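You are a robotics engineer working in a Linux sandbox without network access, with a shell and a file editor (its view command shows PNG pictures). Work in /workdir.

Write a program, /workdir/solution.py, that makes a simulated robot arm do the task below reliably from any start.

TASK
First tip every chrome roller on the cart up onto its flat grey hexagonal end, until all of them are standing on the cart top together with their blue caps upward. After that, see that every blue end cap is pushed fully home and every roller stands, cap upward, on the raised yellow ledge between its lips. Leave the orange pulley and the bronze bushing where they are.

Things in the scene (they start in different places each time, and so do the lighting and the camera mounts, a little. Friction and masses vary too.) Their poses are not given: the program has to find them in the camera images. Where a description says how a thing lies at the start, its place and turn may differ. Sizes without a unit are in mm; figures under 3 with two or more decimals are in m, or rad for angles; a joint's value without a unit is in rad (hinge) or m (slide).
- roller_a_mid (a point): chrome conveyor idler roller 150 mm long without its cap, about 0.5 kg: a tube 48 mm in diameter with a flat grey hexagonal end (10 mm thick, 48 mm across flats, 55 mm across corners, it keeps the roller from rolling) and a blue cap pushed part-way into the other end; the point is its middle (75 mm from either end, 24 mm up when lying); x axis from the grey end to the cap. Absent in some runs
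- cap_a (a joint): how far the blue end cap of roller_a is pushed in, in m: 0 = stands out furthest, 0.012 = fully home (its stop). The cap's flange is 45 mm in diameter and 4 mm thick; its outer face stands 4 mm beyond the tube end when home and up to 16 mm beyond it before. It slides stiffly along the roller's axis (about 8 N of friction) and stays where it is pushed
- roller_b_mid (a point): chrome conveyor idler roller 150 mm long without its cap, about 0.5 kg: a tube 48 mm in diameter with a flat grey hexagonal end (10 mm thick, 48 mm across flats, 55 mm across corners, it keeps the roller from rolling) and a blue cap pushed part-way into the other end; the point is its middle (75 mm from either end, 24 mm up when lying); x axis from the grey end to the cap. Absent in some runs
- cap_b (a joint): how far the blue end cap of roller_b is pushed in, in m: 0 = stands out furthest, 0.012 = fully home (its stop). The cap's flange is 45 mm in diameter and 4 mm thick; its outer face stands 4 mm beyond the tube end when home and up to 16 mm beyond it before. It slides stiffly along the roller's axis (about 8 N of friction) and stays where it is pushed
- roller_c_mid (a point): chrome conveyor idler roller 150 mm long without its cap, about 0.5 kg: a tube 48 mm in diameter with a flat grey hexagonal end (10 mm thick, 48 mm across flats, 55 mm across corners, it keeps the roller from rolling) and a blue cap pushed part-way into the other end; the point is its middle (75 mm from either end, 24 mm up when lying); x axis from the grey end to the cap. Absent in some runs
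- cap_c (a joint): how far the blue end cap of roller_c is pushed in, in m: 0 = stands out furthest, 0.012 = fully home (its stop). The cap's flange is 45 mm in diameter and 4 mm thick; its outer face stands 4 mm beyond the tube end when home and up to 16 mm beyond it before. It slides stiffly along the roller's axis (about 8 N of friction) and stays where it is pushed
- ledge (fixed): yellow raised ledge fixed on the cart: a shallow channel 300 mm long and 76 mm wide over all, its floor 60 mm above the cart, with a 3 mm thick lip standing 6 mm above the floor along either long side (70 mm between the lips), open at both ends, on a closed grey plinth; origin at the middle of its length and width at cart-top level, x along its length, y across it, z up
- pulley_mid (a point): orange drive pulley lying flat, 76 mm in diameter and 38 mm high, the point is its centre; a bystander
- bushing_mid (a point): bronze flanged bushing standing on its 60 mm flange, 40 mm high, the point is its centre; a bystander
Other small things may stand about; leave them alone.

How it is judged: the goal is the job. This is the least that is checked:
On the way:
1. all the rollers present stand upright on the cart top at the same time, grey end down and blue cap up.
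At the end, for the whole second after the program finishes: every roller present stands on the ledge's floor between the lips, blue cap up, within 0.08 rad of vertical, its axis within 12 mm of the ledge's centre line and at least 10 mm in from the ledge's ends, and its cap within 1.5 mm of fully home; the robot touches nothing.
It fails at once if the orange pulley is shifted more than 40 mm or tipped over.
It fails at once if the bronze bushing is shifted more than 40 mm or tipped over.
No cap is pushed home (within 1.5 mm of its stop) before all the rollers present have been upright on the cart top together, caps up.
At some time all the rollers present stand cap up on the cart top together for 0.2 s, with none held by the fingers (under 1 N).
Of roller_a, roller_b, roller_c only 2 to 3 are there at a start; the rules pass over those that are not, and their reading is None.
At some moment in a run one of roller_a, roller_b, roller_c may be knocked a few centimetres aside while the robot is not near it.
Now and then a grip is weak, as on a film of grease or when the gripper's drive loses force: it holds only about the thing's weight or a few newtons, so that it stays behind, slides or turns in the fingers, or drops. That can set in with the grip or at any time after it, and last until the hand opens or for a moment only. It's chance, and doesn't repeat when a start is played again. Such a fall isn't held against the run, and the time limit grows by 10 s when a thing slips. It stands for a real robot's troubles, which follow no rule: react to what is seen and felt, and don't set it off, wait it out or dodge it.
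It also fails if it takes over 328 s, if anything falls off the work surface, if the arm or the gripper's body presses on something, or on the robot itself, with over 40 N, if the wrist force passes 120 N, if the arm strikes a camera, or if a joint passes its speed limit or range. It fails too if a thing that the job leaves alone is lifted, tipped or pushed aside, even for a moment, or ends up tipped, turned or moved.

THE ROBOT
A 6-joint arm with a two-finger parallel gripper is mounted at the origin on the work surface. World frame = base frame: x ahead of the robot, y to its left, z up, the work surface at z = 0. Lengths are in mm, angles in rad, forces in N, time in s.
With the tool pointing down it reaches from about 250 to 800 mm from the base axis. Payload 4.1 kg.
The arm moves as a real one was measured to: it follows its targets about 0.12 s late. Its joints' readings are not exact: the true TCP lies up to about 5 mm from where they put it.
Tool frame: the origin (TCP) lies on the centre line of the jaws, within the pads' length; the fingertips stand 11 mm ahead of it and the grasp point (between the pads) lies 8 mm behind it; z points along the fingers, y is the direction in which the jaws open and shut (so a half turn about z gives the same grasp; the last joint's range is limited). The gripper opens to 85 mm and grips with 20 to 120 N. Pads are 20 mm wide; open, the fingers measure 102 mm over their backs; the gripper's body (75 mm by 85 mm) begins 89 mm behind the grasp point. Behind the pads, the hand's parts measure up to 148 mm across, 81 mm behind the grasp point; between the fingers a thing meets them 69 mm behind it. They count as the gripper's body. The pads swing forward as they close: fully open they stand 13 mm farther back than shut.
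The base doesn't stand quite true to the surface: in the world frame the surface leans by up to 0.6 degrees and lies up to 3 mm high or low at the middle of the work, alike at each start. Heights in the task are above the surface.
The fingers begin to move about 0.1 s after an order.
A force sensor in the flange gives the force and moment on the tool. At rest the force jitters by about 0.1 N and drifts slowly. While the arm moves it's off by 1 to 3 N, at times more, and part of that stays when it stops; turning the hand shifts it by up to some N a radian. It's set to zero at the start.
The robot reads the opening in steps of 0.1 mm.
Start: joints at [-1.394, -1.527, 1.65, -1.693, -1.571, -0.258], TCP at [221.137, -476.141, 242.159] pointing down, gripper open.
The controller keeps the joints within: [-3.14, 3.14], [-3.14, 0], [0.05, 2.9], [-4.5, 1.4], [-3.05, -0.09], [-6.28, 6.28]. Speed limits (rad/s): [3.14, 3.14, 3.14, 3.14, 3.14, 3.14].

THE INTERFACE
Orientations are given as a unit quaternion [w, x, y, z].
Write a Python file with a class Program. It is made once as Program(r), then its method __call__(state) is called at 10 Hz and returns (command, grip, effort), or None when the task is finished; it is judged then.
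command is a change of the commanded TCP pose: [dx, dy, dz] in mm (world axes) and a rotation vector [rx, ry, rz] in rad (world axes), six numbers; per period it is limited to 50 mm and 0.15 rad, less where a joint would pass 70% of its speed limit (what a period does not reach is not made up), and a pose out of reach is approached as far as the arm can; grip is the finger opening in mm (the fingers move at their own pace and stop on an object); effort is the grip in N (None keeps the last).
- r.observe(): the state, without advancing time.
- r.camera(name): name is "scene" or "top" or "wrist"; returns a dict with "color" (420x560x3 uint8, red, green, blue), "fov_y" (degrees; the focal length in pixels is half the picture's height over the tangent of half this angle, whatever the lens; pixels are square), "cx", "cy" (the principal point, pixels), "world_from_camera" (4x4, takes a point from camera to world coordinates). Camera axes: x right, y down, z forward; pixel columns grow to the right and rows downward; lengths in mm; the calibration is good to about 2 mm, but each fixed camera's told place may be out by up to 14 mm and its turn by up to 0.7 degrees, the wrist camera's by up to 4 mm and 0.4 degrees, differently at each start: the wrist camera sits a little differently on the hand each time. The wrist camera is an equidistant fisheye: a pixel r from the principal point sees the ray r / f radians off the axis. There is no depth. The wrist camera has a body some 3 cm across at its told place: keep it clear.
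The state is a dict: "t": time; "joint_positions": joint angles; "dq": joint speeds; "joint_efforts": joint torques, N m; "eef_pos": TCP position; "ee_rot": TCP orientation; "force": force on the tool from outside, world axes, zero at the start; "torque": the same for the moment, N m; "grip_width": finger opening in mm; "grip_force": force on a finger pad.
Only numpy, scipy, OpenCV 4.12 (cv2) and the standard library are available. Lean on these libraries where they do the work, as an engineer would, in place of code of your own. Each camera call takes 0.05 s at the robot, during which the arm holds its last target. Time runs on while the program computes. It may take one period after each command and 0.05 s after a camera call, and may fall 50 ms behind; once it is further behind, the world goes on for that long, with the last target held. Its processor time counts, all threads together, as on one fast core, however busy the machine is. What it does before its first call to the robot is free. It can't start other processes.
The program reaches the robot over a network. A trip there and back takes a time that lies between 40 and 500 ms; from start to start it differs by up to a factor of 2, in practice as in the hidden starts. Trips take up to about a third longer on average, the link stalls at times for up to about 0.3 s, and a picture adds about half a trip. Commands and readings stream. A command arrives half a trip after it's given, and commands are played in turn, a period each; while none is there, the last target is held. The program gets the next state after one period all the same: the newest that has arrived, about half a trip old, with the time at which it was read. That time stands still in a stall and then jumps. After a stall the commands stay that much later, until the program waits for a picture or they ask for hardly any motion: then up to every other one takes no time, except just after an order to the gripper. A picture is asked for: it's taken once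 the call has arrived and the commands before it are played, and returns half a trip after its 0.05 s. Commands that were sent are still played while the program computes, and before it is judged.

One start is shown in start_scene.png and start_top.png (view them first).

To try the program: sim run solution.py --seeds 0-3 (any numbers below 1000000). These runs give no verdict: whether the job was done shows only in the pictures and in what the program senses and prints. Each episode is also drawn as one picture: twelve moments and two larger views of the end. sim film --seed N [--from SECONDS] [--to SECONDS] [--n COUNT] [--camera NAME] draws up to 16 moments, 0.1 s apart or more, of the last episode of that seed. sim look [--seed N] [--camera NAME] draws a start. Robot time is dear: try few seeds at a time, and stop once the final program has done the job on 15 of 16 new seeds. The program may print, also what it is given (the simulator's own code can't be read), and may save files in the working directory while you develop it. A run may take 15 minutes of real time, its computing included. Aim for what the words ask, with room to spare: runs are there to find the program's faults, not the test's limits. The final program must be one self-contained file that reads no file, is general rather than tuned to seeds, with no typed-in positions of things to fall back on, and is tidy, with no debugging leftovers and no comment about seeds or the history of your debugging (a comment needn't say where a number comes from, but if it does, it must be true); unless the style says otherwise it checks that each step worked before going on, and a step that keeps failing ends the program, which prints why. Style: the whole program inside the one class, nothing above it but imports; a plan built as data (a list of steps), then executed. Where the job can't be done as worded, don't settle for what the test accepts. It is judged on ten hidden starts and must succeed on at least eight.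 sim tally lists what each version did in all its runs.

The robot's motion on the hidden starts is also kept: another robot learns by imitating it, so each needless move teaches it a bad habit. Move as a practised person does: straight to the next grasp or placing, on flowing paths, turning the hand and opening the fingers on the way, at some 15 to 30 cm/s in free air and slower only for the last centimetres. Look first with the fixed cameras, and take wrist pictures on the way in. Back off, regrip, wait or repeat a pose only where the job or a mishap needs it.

View /workdir/start_scene.png

View /workdir/start_top.png

```bash
cd /workdir; ls -la; sim --help; sim run --help; sim look --help; sim film --help; nproc; python3 -V; python3 -c "import scipy,numpy;print(scipy.__version__,numpy.__version__)"
```

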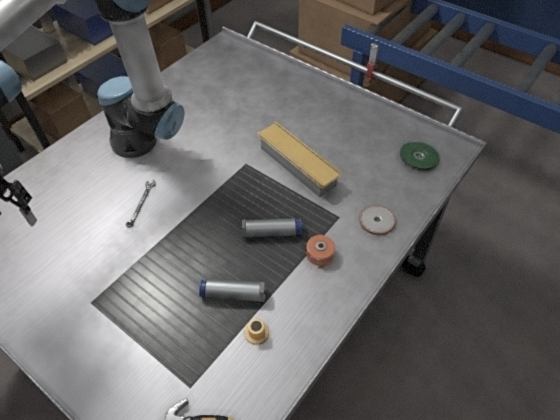

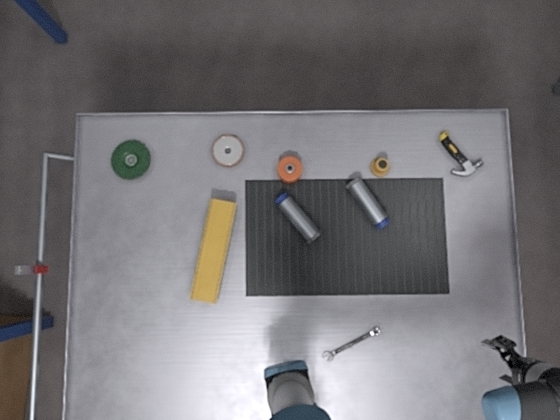

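```text
total 632
drwxr-xr-x  3 agent agent   4096 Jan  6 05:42 .
drwxr-xr-x 23 root  root    4096 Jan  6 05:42 ..
drwxr-xr-x  2 agent agent   4096 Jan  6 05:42 pics
-rw-r--r--  1 agent agent 327251 Jan  1  1970 start_scene.png
-rw-r--r--  1 agent agent 305683 Jan  1  1970 start_top.png
usage: sim [-h] {run,look,film,tally} ...

positional arguments:
  {run,look,film,tally}

options:
  -h, --help            show this help message and exit
usage: sim run [-h] [--seeds SEEDS] [--film] program

positional arguments:
  program

options:
  -h, --help     show this help message and exit
  --seeds SEEDS
  --film
usage: sim look [-h] [--seed SEED] [--camera CAMERA]

options:
  -h, --help       show this help message and exit
  --seed SEED
  --camera CAMERA
usage: sim film [-h] [--seed SEED] [--from START] [--to STOP] [--n N]
                [--camera CAMERA]

options:
  -h, --help       show this help message and exit
  --seed SEED
  --from START
  --to STOP
  --n N
  --camera CAMERA
4
Python 3.13.15
1.16.1 2.3.5
```

```bash
cd /workdir; for s in 0 1 2 3 4 5 6 7; do sim look --seed $s --camera top; done; sim look --seed 0 --camera wrist; sim look --seed 1; ls pics; sim tally
```

```text
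picture: /workdir/pics/look_1.png
picture: /workdir/pics/look_2.png
picture: /workdir/pics/look_3.png
picture: /workdir/pics/look_4.png
picture: /workdir/pics/look_5.png
picture: /workdir/pics/look_6.png
picture: /workdir/pics/look_7.png
picture: /workdir/pics/look_8.png
picture: /workdir/pics/look_9.png
picture: /workdir/pics/look_10.png
look_1.png
look_10.png
look_2.png
look_3.png
look_4.png
look_5.png
look_6.png
look_7.png
look_8.png
look_9.png
no runs yet
```

```bash
cd /workdir; python3 -c "
import cv2,numpy as np
ims=[cv2.imread(f'pics/look_{i}.png') for i in range(1,10)]
print([i.shape for i in ims])
cv2.imwrite('m.png',np.vstack([np.hstack(ims[i:i+3]) for i in (0,3,6)]))"
```

View /workdir/m.png

```text
[(420, 560, 3), (420, 560, 3), (420, 560, 3), (420, 560, 3), (420, 560, 3), (420, 560, 3), (420, 560, 3), (420, 560, 3), (420, 560, 3)]
```

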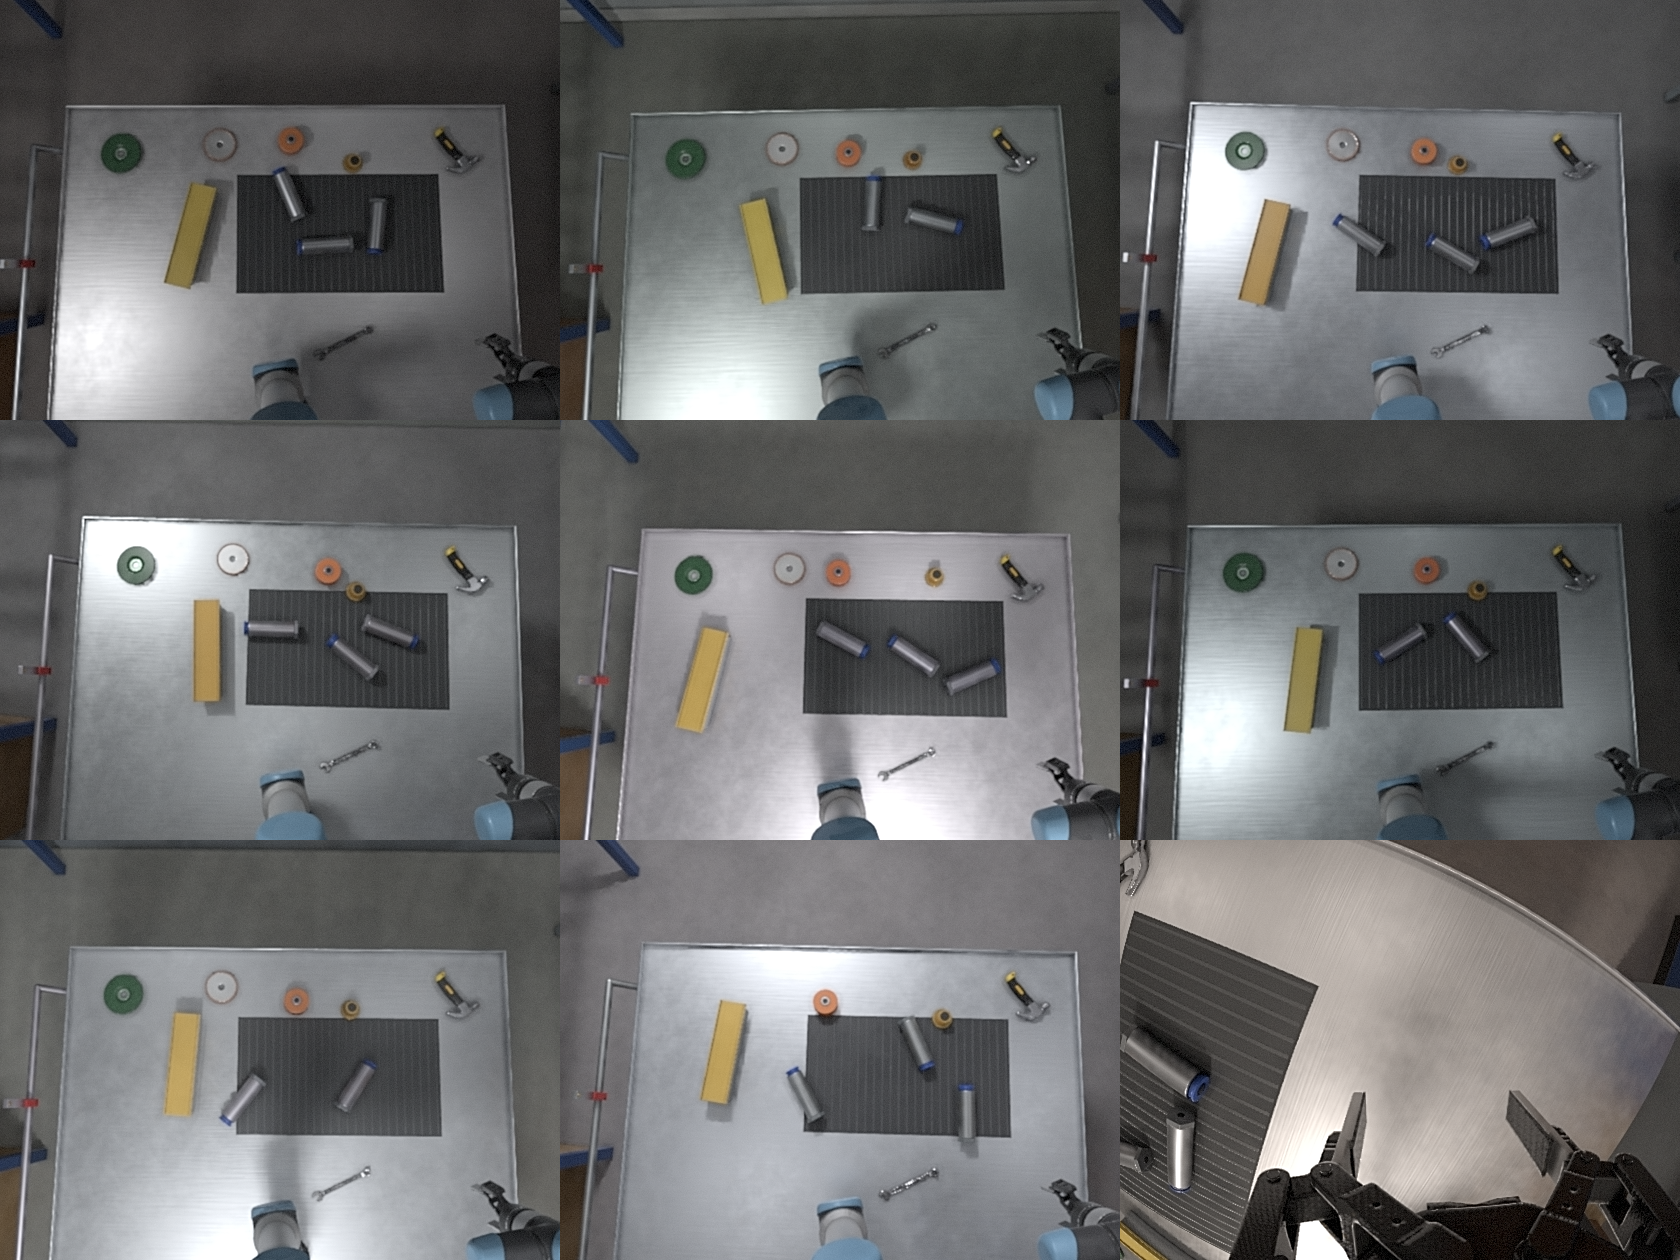

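```bash
cd /workdir; mkdir -p d; cat > probe0.py <<'E'
import numpy as np, pickle, time
class Program:
    def __init__(s,r): s.r=r
    def __call__(s,st):
        np.set_printoptions(precision=4,suppress=True)
        out={'st':st}
        for n in ('scene','top','wrist'):
            c=s.r.camera(n); out[n]=c
            print(n,{k:v for k,v in c.items() if k!='color'}, s.r.observe()['t'])
        print(st)
        pickle.dump(out,open('d/start_%d.pkl'%int(out['top']['color'].sum()%1000000),'wb'))
        return None
E
sim run probe0.py --seeds 0-1; ls d; sim tally
```

```text
seed 0: ran (1.67 s)
  peaks (forces smoothed over 0.04 s; joint_speed as a share of its limit): {'wrist_N': 0.02, 'joint_speed': 0.0}
  printed:
    scene {'fov_y': 46.51770769126271, 'cx': 281.6940563834044, 'cy': 207.32815306827177, 'world_from_camera': array([[   0.788 ,    0.4851,   -0.379 , 1119.9609],
           [   0.6156,   -0.6137,    0.4944, -652.7632],
           [   0.0072,   -0.6229,   -0.7823, 1144.6647],
           [   0.    ,    0.    ,    0.    ,    1.    ]])} 0.1
    top {'fov_y': 51.31079008696067, 'cx': 279.1932089466551, 'cy': 210.2805561963251, 'world_from_camera': array([[  -0.013 ,   -0.9925,    0.1212,  454.0876],
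           [  -0.9999,    0.0138,    0.0055,   13.4433],
           [  -0.0071,   -0.1211,   -0.9926, 1322.5516],
           [   0.    ,    0.    ,    0.    ,    1.    ]])} 0.2167
    wrist {'fov_y': 65.70646984690485, 'cx': 277.2276928660823, 'cy': 211.04597758582702, 'world_from_camera': array([[  -0.9071,   -0.406 ,   -0.1111,  276.5397],
           [  -0.421 ,    0.8744,    0.2412, -538.8134],
           [  -0.0008,    0.2655,   -0.9641,  421.8002],
           [   0.    ,    0.    ,    0.    ,    1.    ]])} 0.35
    {'t': 0.0, 'joint_positions': array([-1.3941, -1.5271,  1.6496, -1.6932, -1.5708, -0.2581]), 'dq': array([ 0.0001, -0.0003, -0.0016,  0.0001, -0.0017, -0.0001]), 'joint_efforts': array([ -0.1861, -24.6736, -22.9677,  -2.519 ,   0.0027,   0.0021]), 'eef_pos': array([ 221.1372, -476.1402,  242.1547]), 'ee_rot': array([-0.    ,  0.843 , -0.5379, -0.    ]), 'force': array([0., 0., 0.]), 'torque': array([-0.0001, -0.001 ,  0.0006]), 'grip_force': 0.0, 'grip_width': 85.42799999999998}
seed 1: ran (1.65 s)
  peaks (forces smoothed over 0.04 s; joint_speed as a share of its limit): {'wrist_N': 0.02, 'joint_speed': 0.0}
  printed:
    scene {'fov_y': 46.51770769126271, 'cx': 281.6940563834044, 'cy': 207.32815306827177, 'world_from_camera': array([[   0.7935,    0.4745,   -0.3812, 1126.2743],
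           [   0.6084,   -0.6024,    0.5167, -671.4727],
           [   0.0155,   -0.6419,   -0.7667, 1098.486 ],
           [   0.    ,    0.    ,    0.    ,    1.    ]])} 0.1
    top {'fov_y': 51.31079008696067, 'cx': 279.1932089466551, 'cy': 210.2805561963251, 'world_from_camera': array([[  -0.0197,   -0.9913,    0.1299,  426.6684],
           [  -0.9997,    0.0218,    0.0144,   26.9182],
           [  -0.0171,   -0.1296,   -0.9914, 1337.3318],
           [   0.    ,    0.    ,    0.    ,    1.    ]])} 0.2083
    wrist {'fov_y': 65.70646984690485, 'cx': 277.2276928660823, 'cy': 211.04597758582702, 'world_from_camera': array([[  -0.9071,   -0.406 ,   -0.1111,  276.5317],
           [  -0.421 ,    0.8744,    0.2412, -538.8162],
           [  -0.0008,    0.2655,   -0.9641,  421.8037],
           [   0.    ,    0.    ,    0.    ,    1.    ]])} 0.325
    {'t': 0.0, 'joint_positions': array([-1.3941, -1.5271,  1.6496, -1.6932, -1.5708, -0.2581]), 'dq': array([-0.0007,  0.0002, -0.0015,  0.0005,  0.0003,  0.0009]), 'joint_efforts': array([ -0.1849, -24.6806, -22.965 ,  -2.5182,   0.0086,   0.005 ]), 'eef_pos': array([ 221.1372, -476.1402,  242.1547]), 'ee_rot': array([-0.    ,  0.843 , -0.5379, -0.    ]), 'force': array([0., 0., 0.]), 'torque': array([0.0115, 0.0077, 0.0043]), 'grip_force': 0.0, 'grip_width': 85.42799999999998}
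2 run
start_502001.pkl
start_805321.pkl
version 1, probe0.py: 2 runs, on seeds 0-1; peak wrist force 0 N, highest fall 0 mm, largest shift of a thing to be left alone 0 mm
The program as it stands hasn't run.
```

```bash
cd /workdir; cat > k.py <<'E'
import numpy as np,pickle,glob,cv2
from scipy.spatial.transform import Rotation as Ro
np.set_printoptions(precision=4,suppress=True)
def fk(q):
    d=[162.5,0,0,133.3,99.7,99.6];a=[0,-425,-392.2,0,0,0];al=[np.pi/2,0,0,np.pi/2,-np.pi/2,0]
    T=np.diag([-1.,-1,1,1]);o=[]
    for i in range(6):
        c,s,ca,sa=np.cos(q[i]),np.sin(q[i]),np.cos(al[i]),np.sin(al[i])
        T=T@np.array([[c,-s*ca,s*sa,a[i]*c],[s,c*ca,-c*sa,a[i]*s],[0,sa,ca,d[i]],[0,0,0,1]]);o.append(T)
    return o
for i,f in enumerate(glob.glob('d/start*')):
    D=pickle.load(open(f,'rb'));st=D['st']
    T=np.eye(4);T[:3,:3]=Ro.from_quat(st['ee_rot'],scalar_first=True).as_matrix();T[:3,3]=st['eef_pos']
    print(np.linalg.inv(fk(st['joint_positions'])[-1])@T)
    print(np.linalg.inv(T)@D['wrist']['world_from_camera'])
    cv2.imwrite(f'v{i}.png',np.vstack([np.hstack([cv2.resize(D['top']['color'][110:320,150:470,::-1],None,fx=3,fy=3,interpolation=cv2.INTER_CUBIC),cv2.resize(D['wrist']['color'][:,:,::-1],None,fx=1.5,fy=1.5)]),cv2.resize(D['scene']['color'][100:400,:450,::-1],None,fx=4,fy=4,interpolation=cv2.INTER_CUBIC)]))
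E
python3 k.py
```

View /workdir/v0.png

```text
[[  0.       1.       0.      -0.6509]
 [ -1.       0.      -0.      -0.2768]
 [ -0.      -0.       1.     197.4016]
 [  0.       0.       0.       1.    ]]
[[  -0.0003   -0.9641   -0.2654   80.1607]
 [   1.       -0.0001   -0.0008  -23.8516]
 [   0.0007   -0.2654    0.9641 -179.6531]
 [   0.        0.        0.        1.    ]]
[[  0.       1.       0.      -0.6509]
 [ -1.       0.      -0.      -0.2768]
 [ -0.      -0.       1.     197.4016]
 [  0.       0.       0.       1.    ]]
[[  -0.0003   -0.9641   -0.2654   80.1595]
 [   1.       -0.0001   -0.0008  -23.8441]
 [   0.0007   -0.2654    0.9641 -179.6566]
 [   0.        0.        0.        1.    ]]
```

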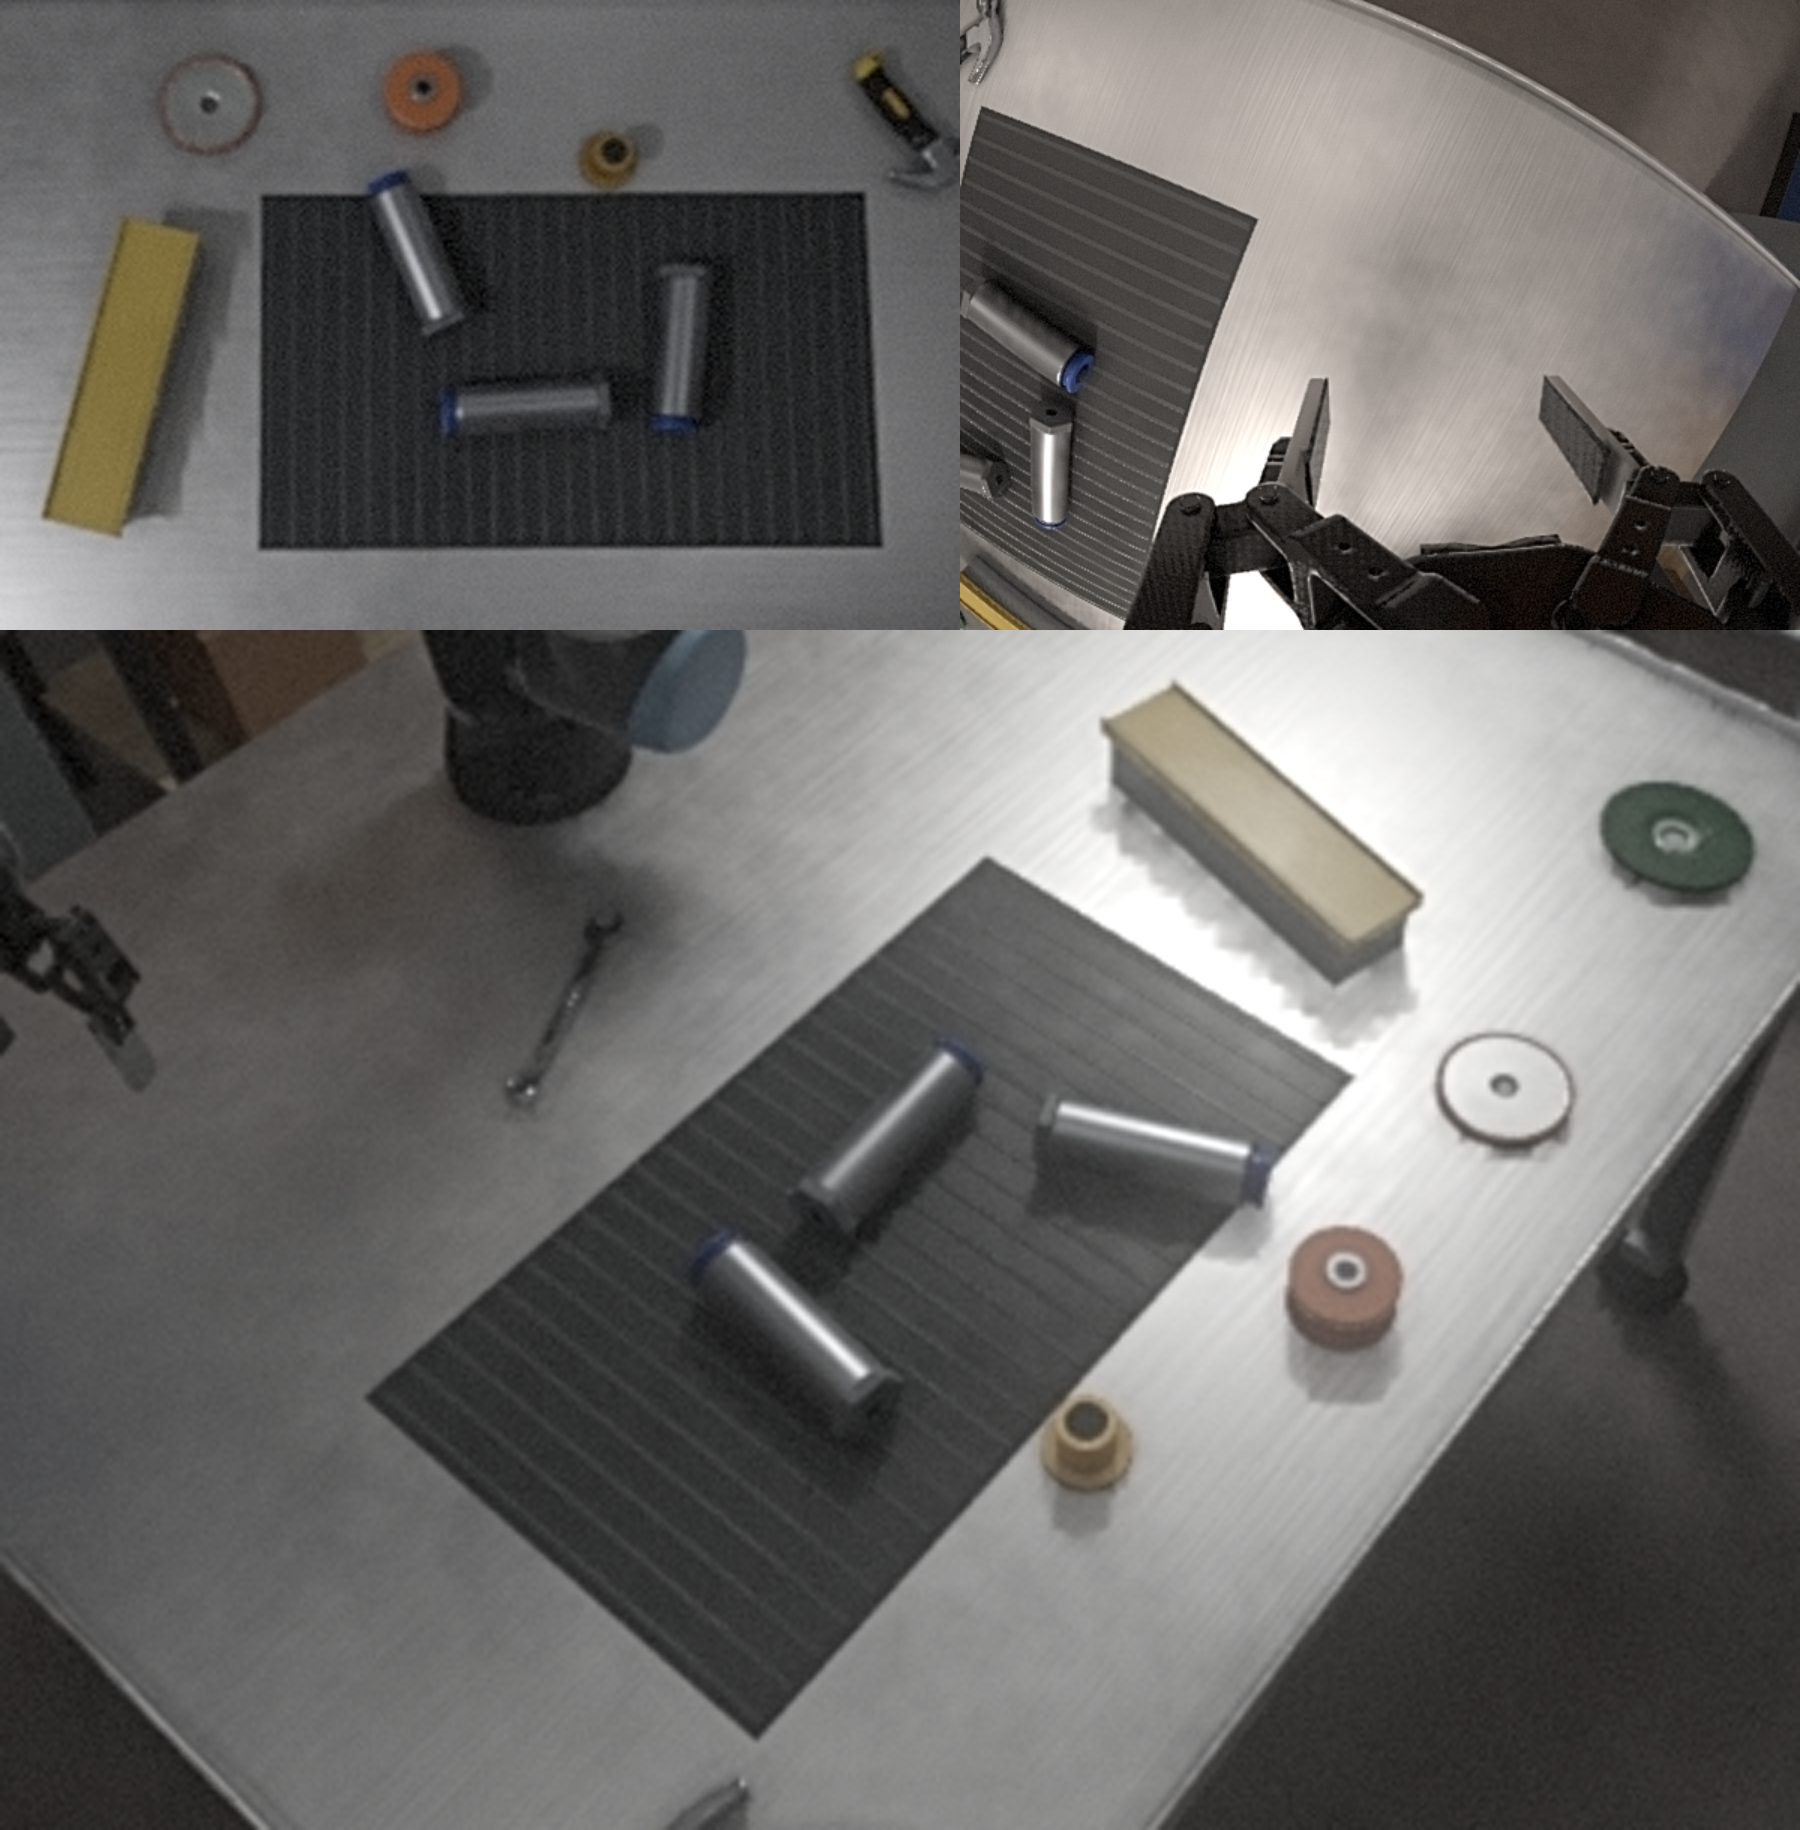

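```bash
cd /workdir; mkdir -p L; for s in $(seq 0 23); do for c in wrist top; do p=$(sim look --seed $s --camera $c | awk '{print $2}'); mv $p L/${c}_$s.png; done; done; python3 -c "
import cv2,numpy as np
ims=[cv2.resize(cv2.imread(f'L/wrist_{i}.png')[220:420,180:480],None,fx=3,fy=3,interpolation=cv2.INTER_CUBIC) for i in range(6)]
cv2.imwrite('m.png',np.vstack([np.hstack(ims[i:i+2]) for i in (0,2,4)]))
ims=[cv2.imread(f'L/top_{i}.png')[100:380,80:520] for i in range(8,24)]
cv2.imwrite('m2.png',np.vstack([np.hstack(ims[i:i+4]) for i in (0,4,8,12)]))"
```

View /workdir/m.png

View /workdir/m2.png

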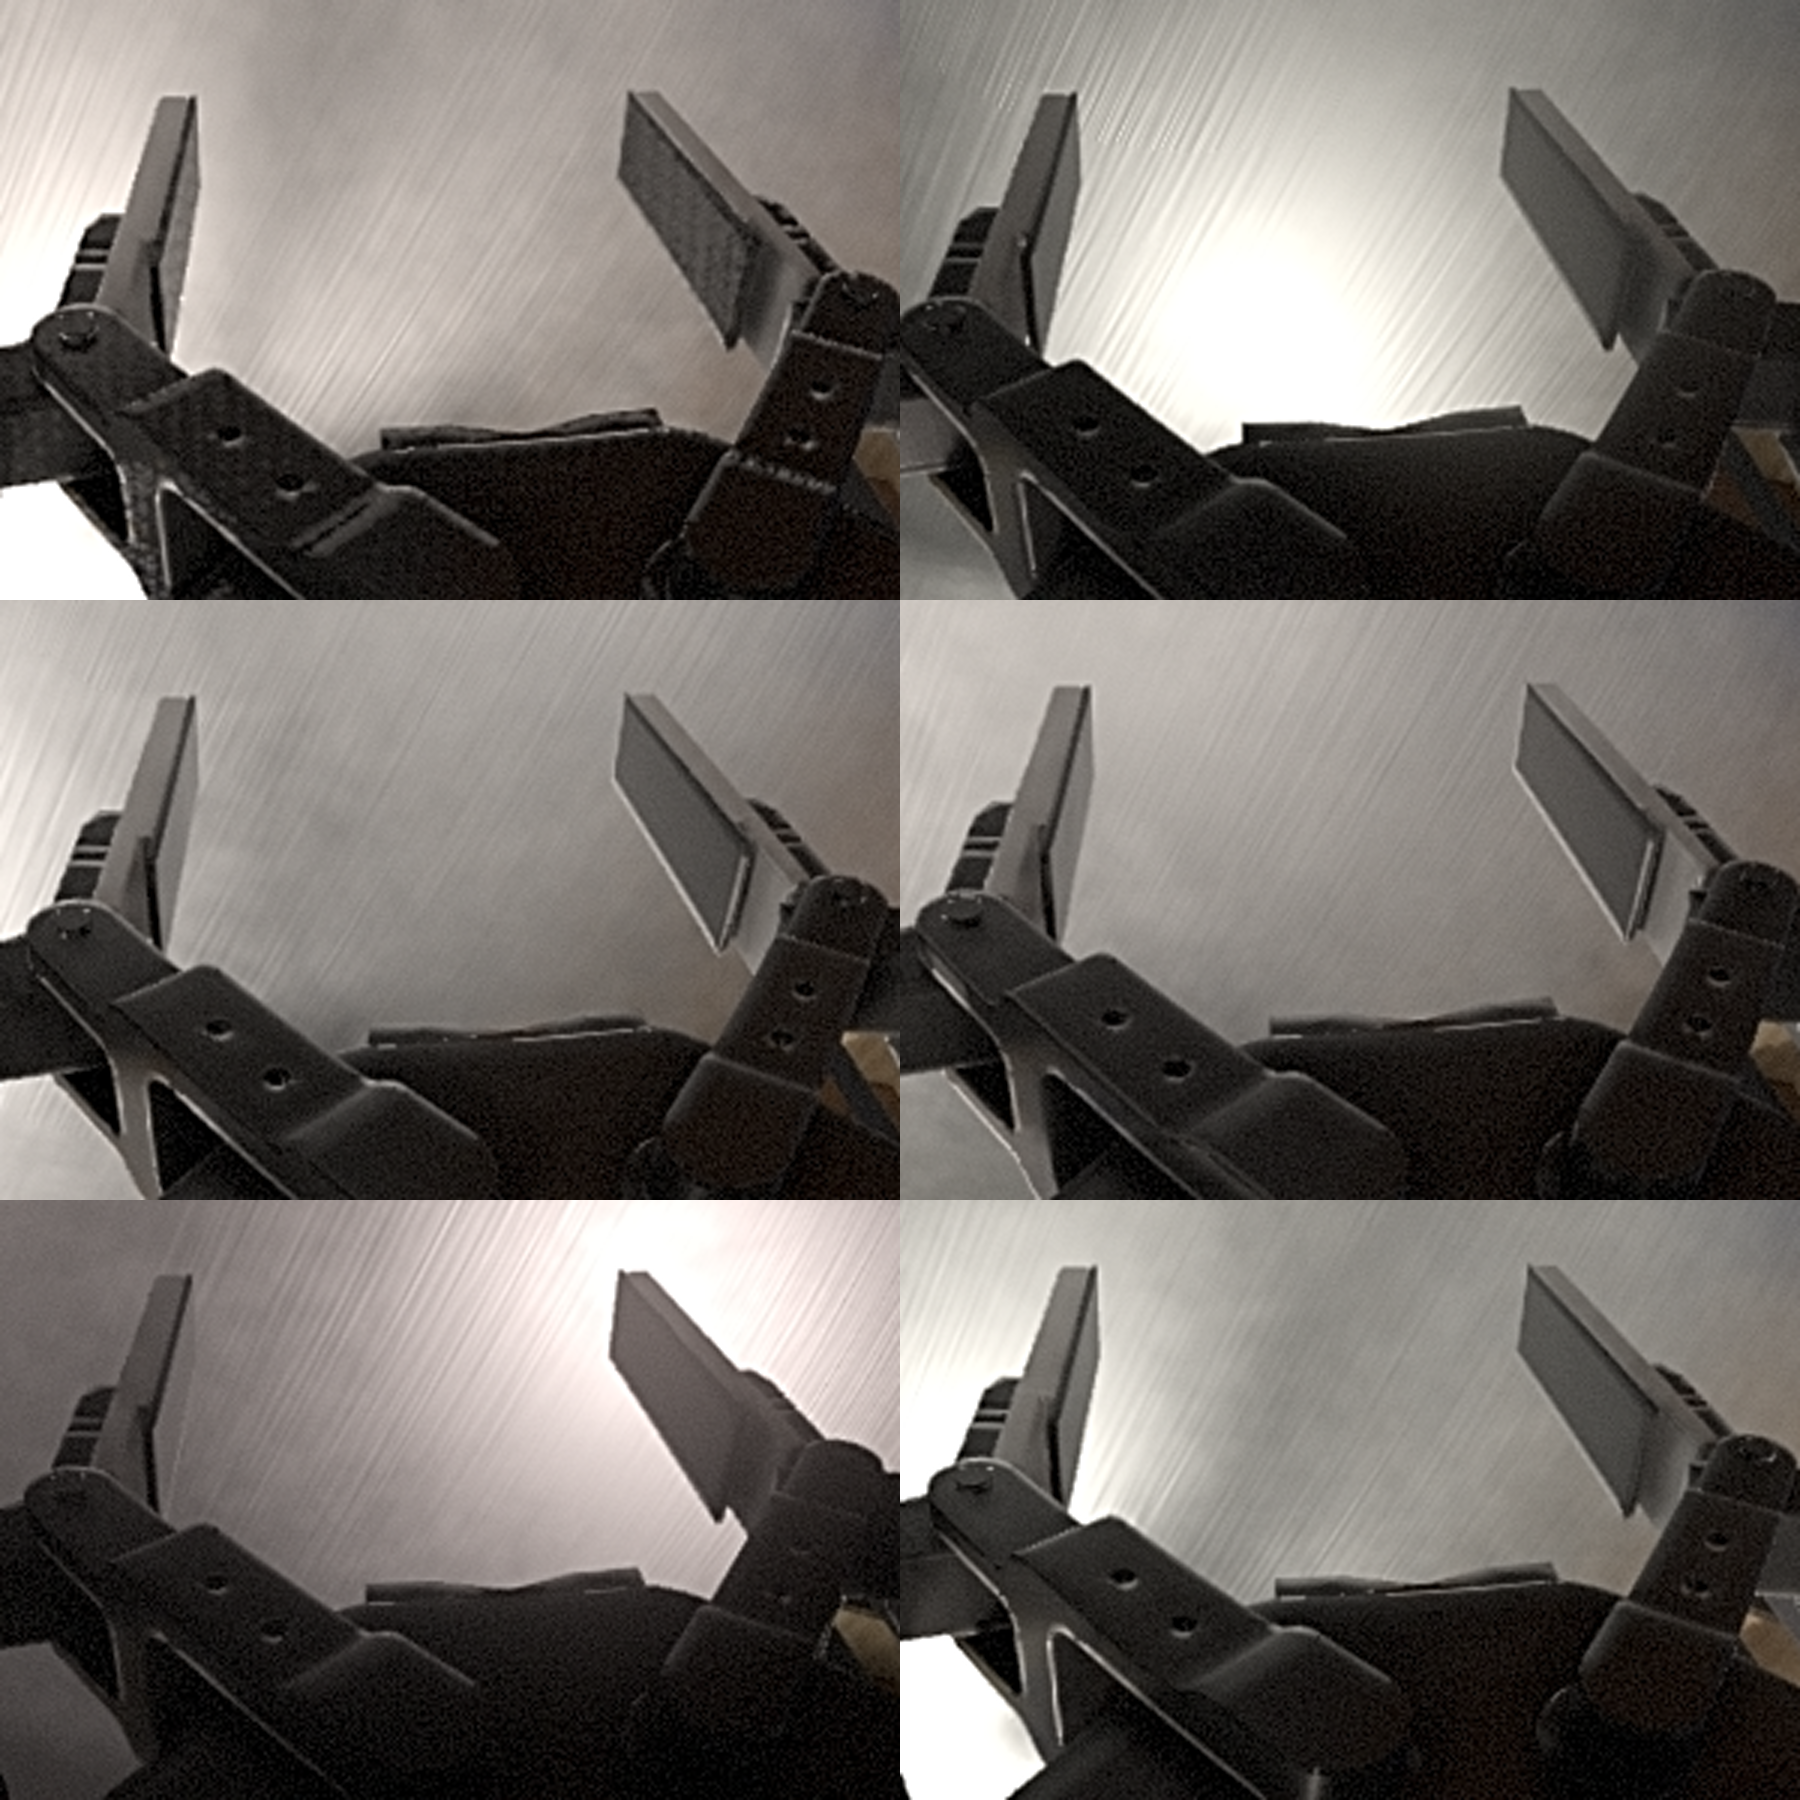

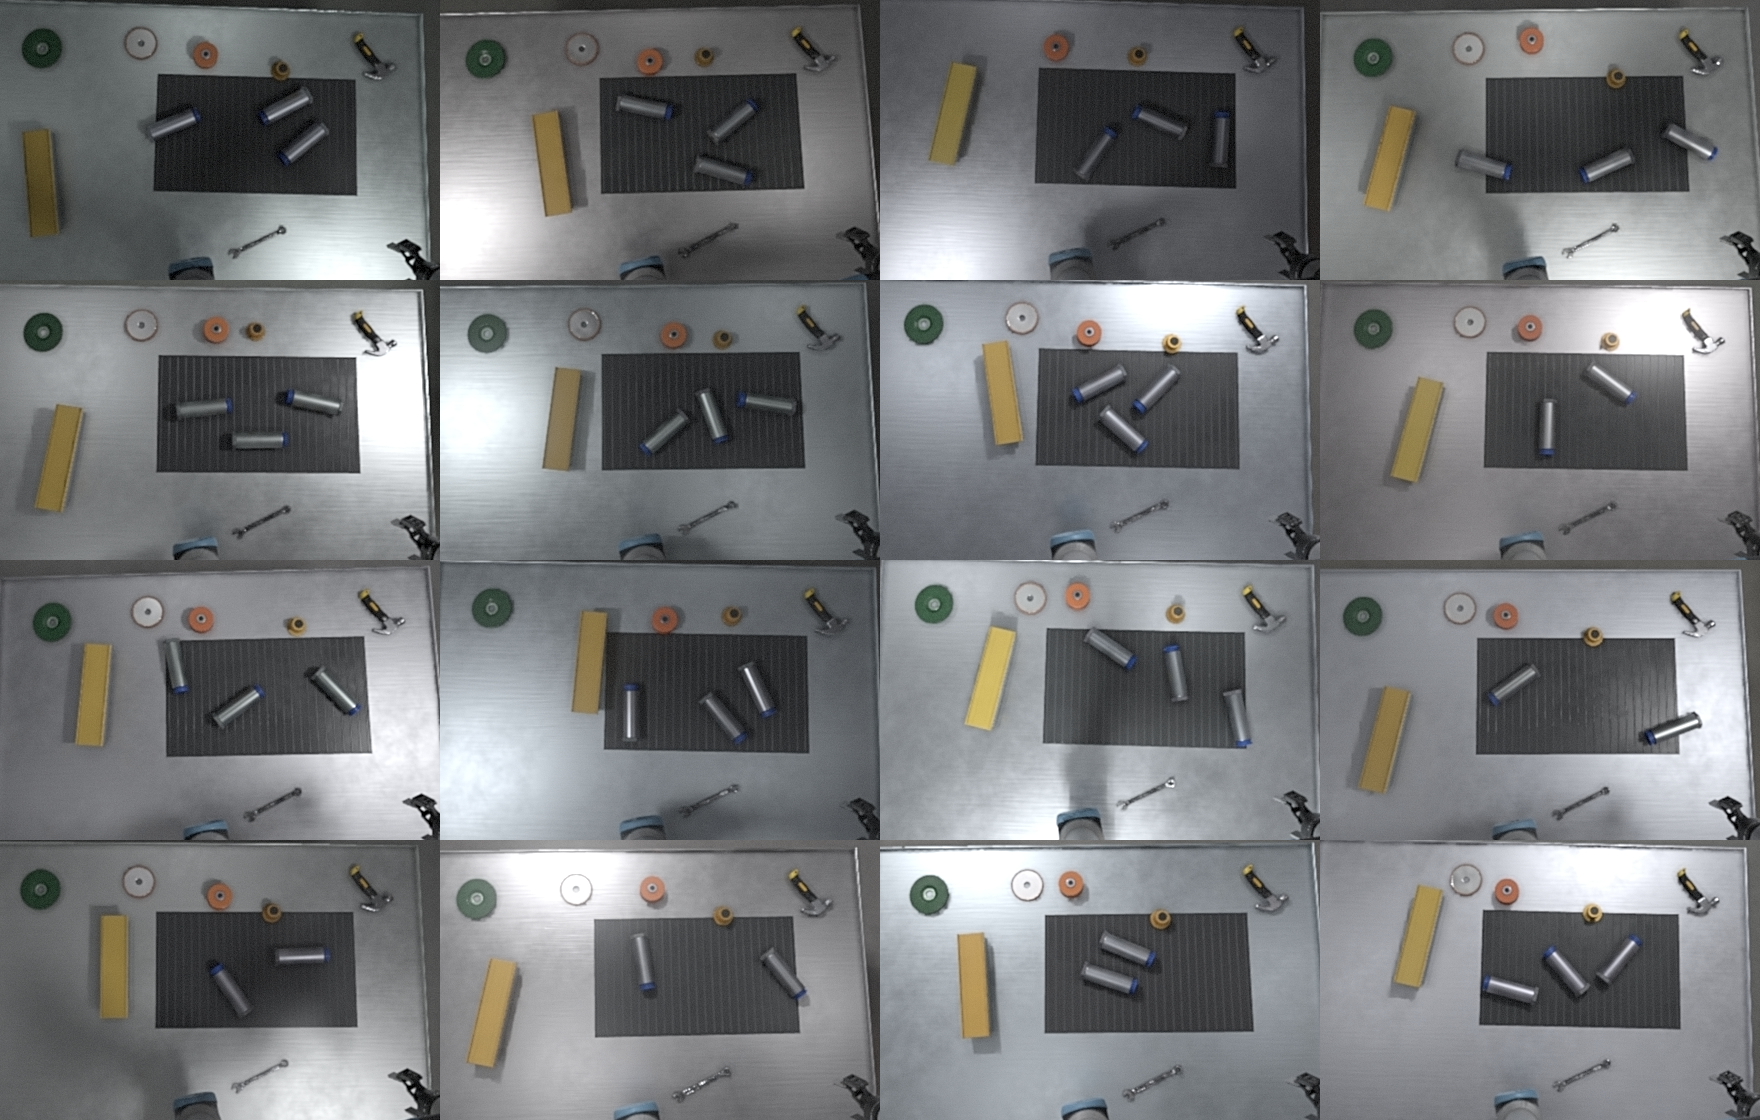

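```bash
cd /workdir; cat > t1.py <<'E'
exec(open('k.py').read().split('for i,f in')[0])
D=pickle.load(open(sorted(glob.glob('d/start*'))[0],'rb'));st=D['st']
T=np.eye(4);T[:3,:3]=Ro.from_quat(st['ee_rot'],scalar_first=True).as_matrix();T[:3,3]=st['eef_pos']
X=np.linalg.inv(fk(st['joint_positions'])[-1])@T
C=np.linalg.inv(T)@D['wrist']['world_from_camera'];w=D['wrist'];f=210/np.tan(np.radians(w['fov_y']/2))
for p in [(11,-42.7,-2),(-11,-42.7,-2),(11,42.7,-2),(-11,42.7,-2),(-11,42.7,-39.5),(11,-50,-2)]:
    c=(np.array(p)-C[:3,3])@C[:3,:3];r=np.hypot(*c[:2]);print(p,c[:2]/r*np.arctan2(r,c[2])*f+[w['cx'],w['cy']])
for k in range(4):
    q=st['joint_positions']+np.random.uniform(-.7,.7,6);T=fk(q)[-1]@X
    z=T[:3,2];p5=T[:3,3]-297*z;q1=np.arctan2(p5[1],p5[0])-np.arcsin(133.3/np.hypot(*p5[:2]))
    rad=np.array([np.cos(q1),np.sin(q1),0]);n=np.array([-rad[1],rad[0],0]);a=np.cross(z,n);a/=np.linalg.norm(a)
    p4=p5-99.7*a;r=p4@rad;h=p4[2]-162.5;q3=np.arccos((r*r+h*h-425**2-392.2**2)/2/425/392.2)
    q2=-np.arctan2(h,r)-np.arctan2(392.2*np.sin(q3),425+392.2*np.cos(q3));q4=-np.pi/2-np.arctan2(a[2],a@rad)-q2-q3
    print(q,np.array([q1,q2,q3,q4,-np.arccos(z@n),np.arctan2(-T[:3,1]@a,T[:3,0]@a)]))
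o=[]
for i in (0,2,7,8,10,13,14,17,20,21,22,23):
    im=cv2.imread(f'L/top_{i}.png').astype(np.float32);m=np.median((im+5)/(im.mean(2,keepdims=True)+5),axis=(0,1));im/=m
    im=cv2.GaussianBlur(im,(0,0),.7);B,G,R=im.transpose(2,0,1)
    b=(B-np.maximum(R,G))/(B+20);y=(np.minimum(R,G)-B)/(G+20);r=(R-G)/(R+20)
    o.append(np.clip(np.dstack([b,y,r])*500,0,255)[100:420,80:520])
cv2.imwrite('m.png',np.vstack([np.hstack(o[i:i+4]) for i in (0,4,8)]))
E
python3 t1.py
```

View /workdir/m.png

```text
(11, -42.7, -2) [245.3833 244.2988]
(-11, -42.7, -2) [246.6652 277.6547]
(11, 42.7, -2) [386.8943 243.1332]
(-11, 42.7, -2) [382.8254 275.5153]
(-11, 42.7, -39.5) [402.5688 306.3118]
(11, -50, -2) [233.0822 244.2005]
[-1.4992 -2.0618  2.1921 -1.0857 -1.0061  0.4261] [-1.4977 -2.0597  2.1914 -1.088  -1.0053  0.4275]
[-1.2905 -1.2343  1.8247 -1.8718 -1.7124  0.1471] [-1.2894 -1.2331  1.8236 -1.8717 -1.7121  0.1481]
[-1.1494 -1.4202  1.0997 -1.8056 -1.066  -0.5122] [-1.1482 -1.4201  1.0991 -1.8056 -1.0666 -0.511 ]
[-1.1585 -1.2721  1.5925 -1.0954 -2.0566 -0.1727] [-1.1574 -1.2717  1.5928 -1.0957 -2.0558 -0.1719]
[ WARN:0@0.985] global loadsave.cpp:1063 imwrite_ Unsupported depth image for selected encoder is fallbacked to CV_8U.
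```

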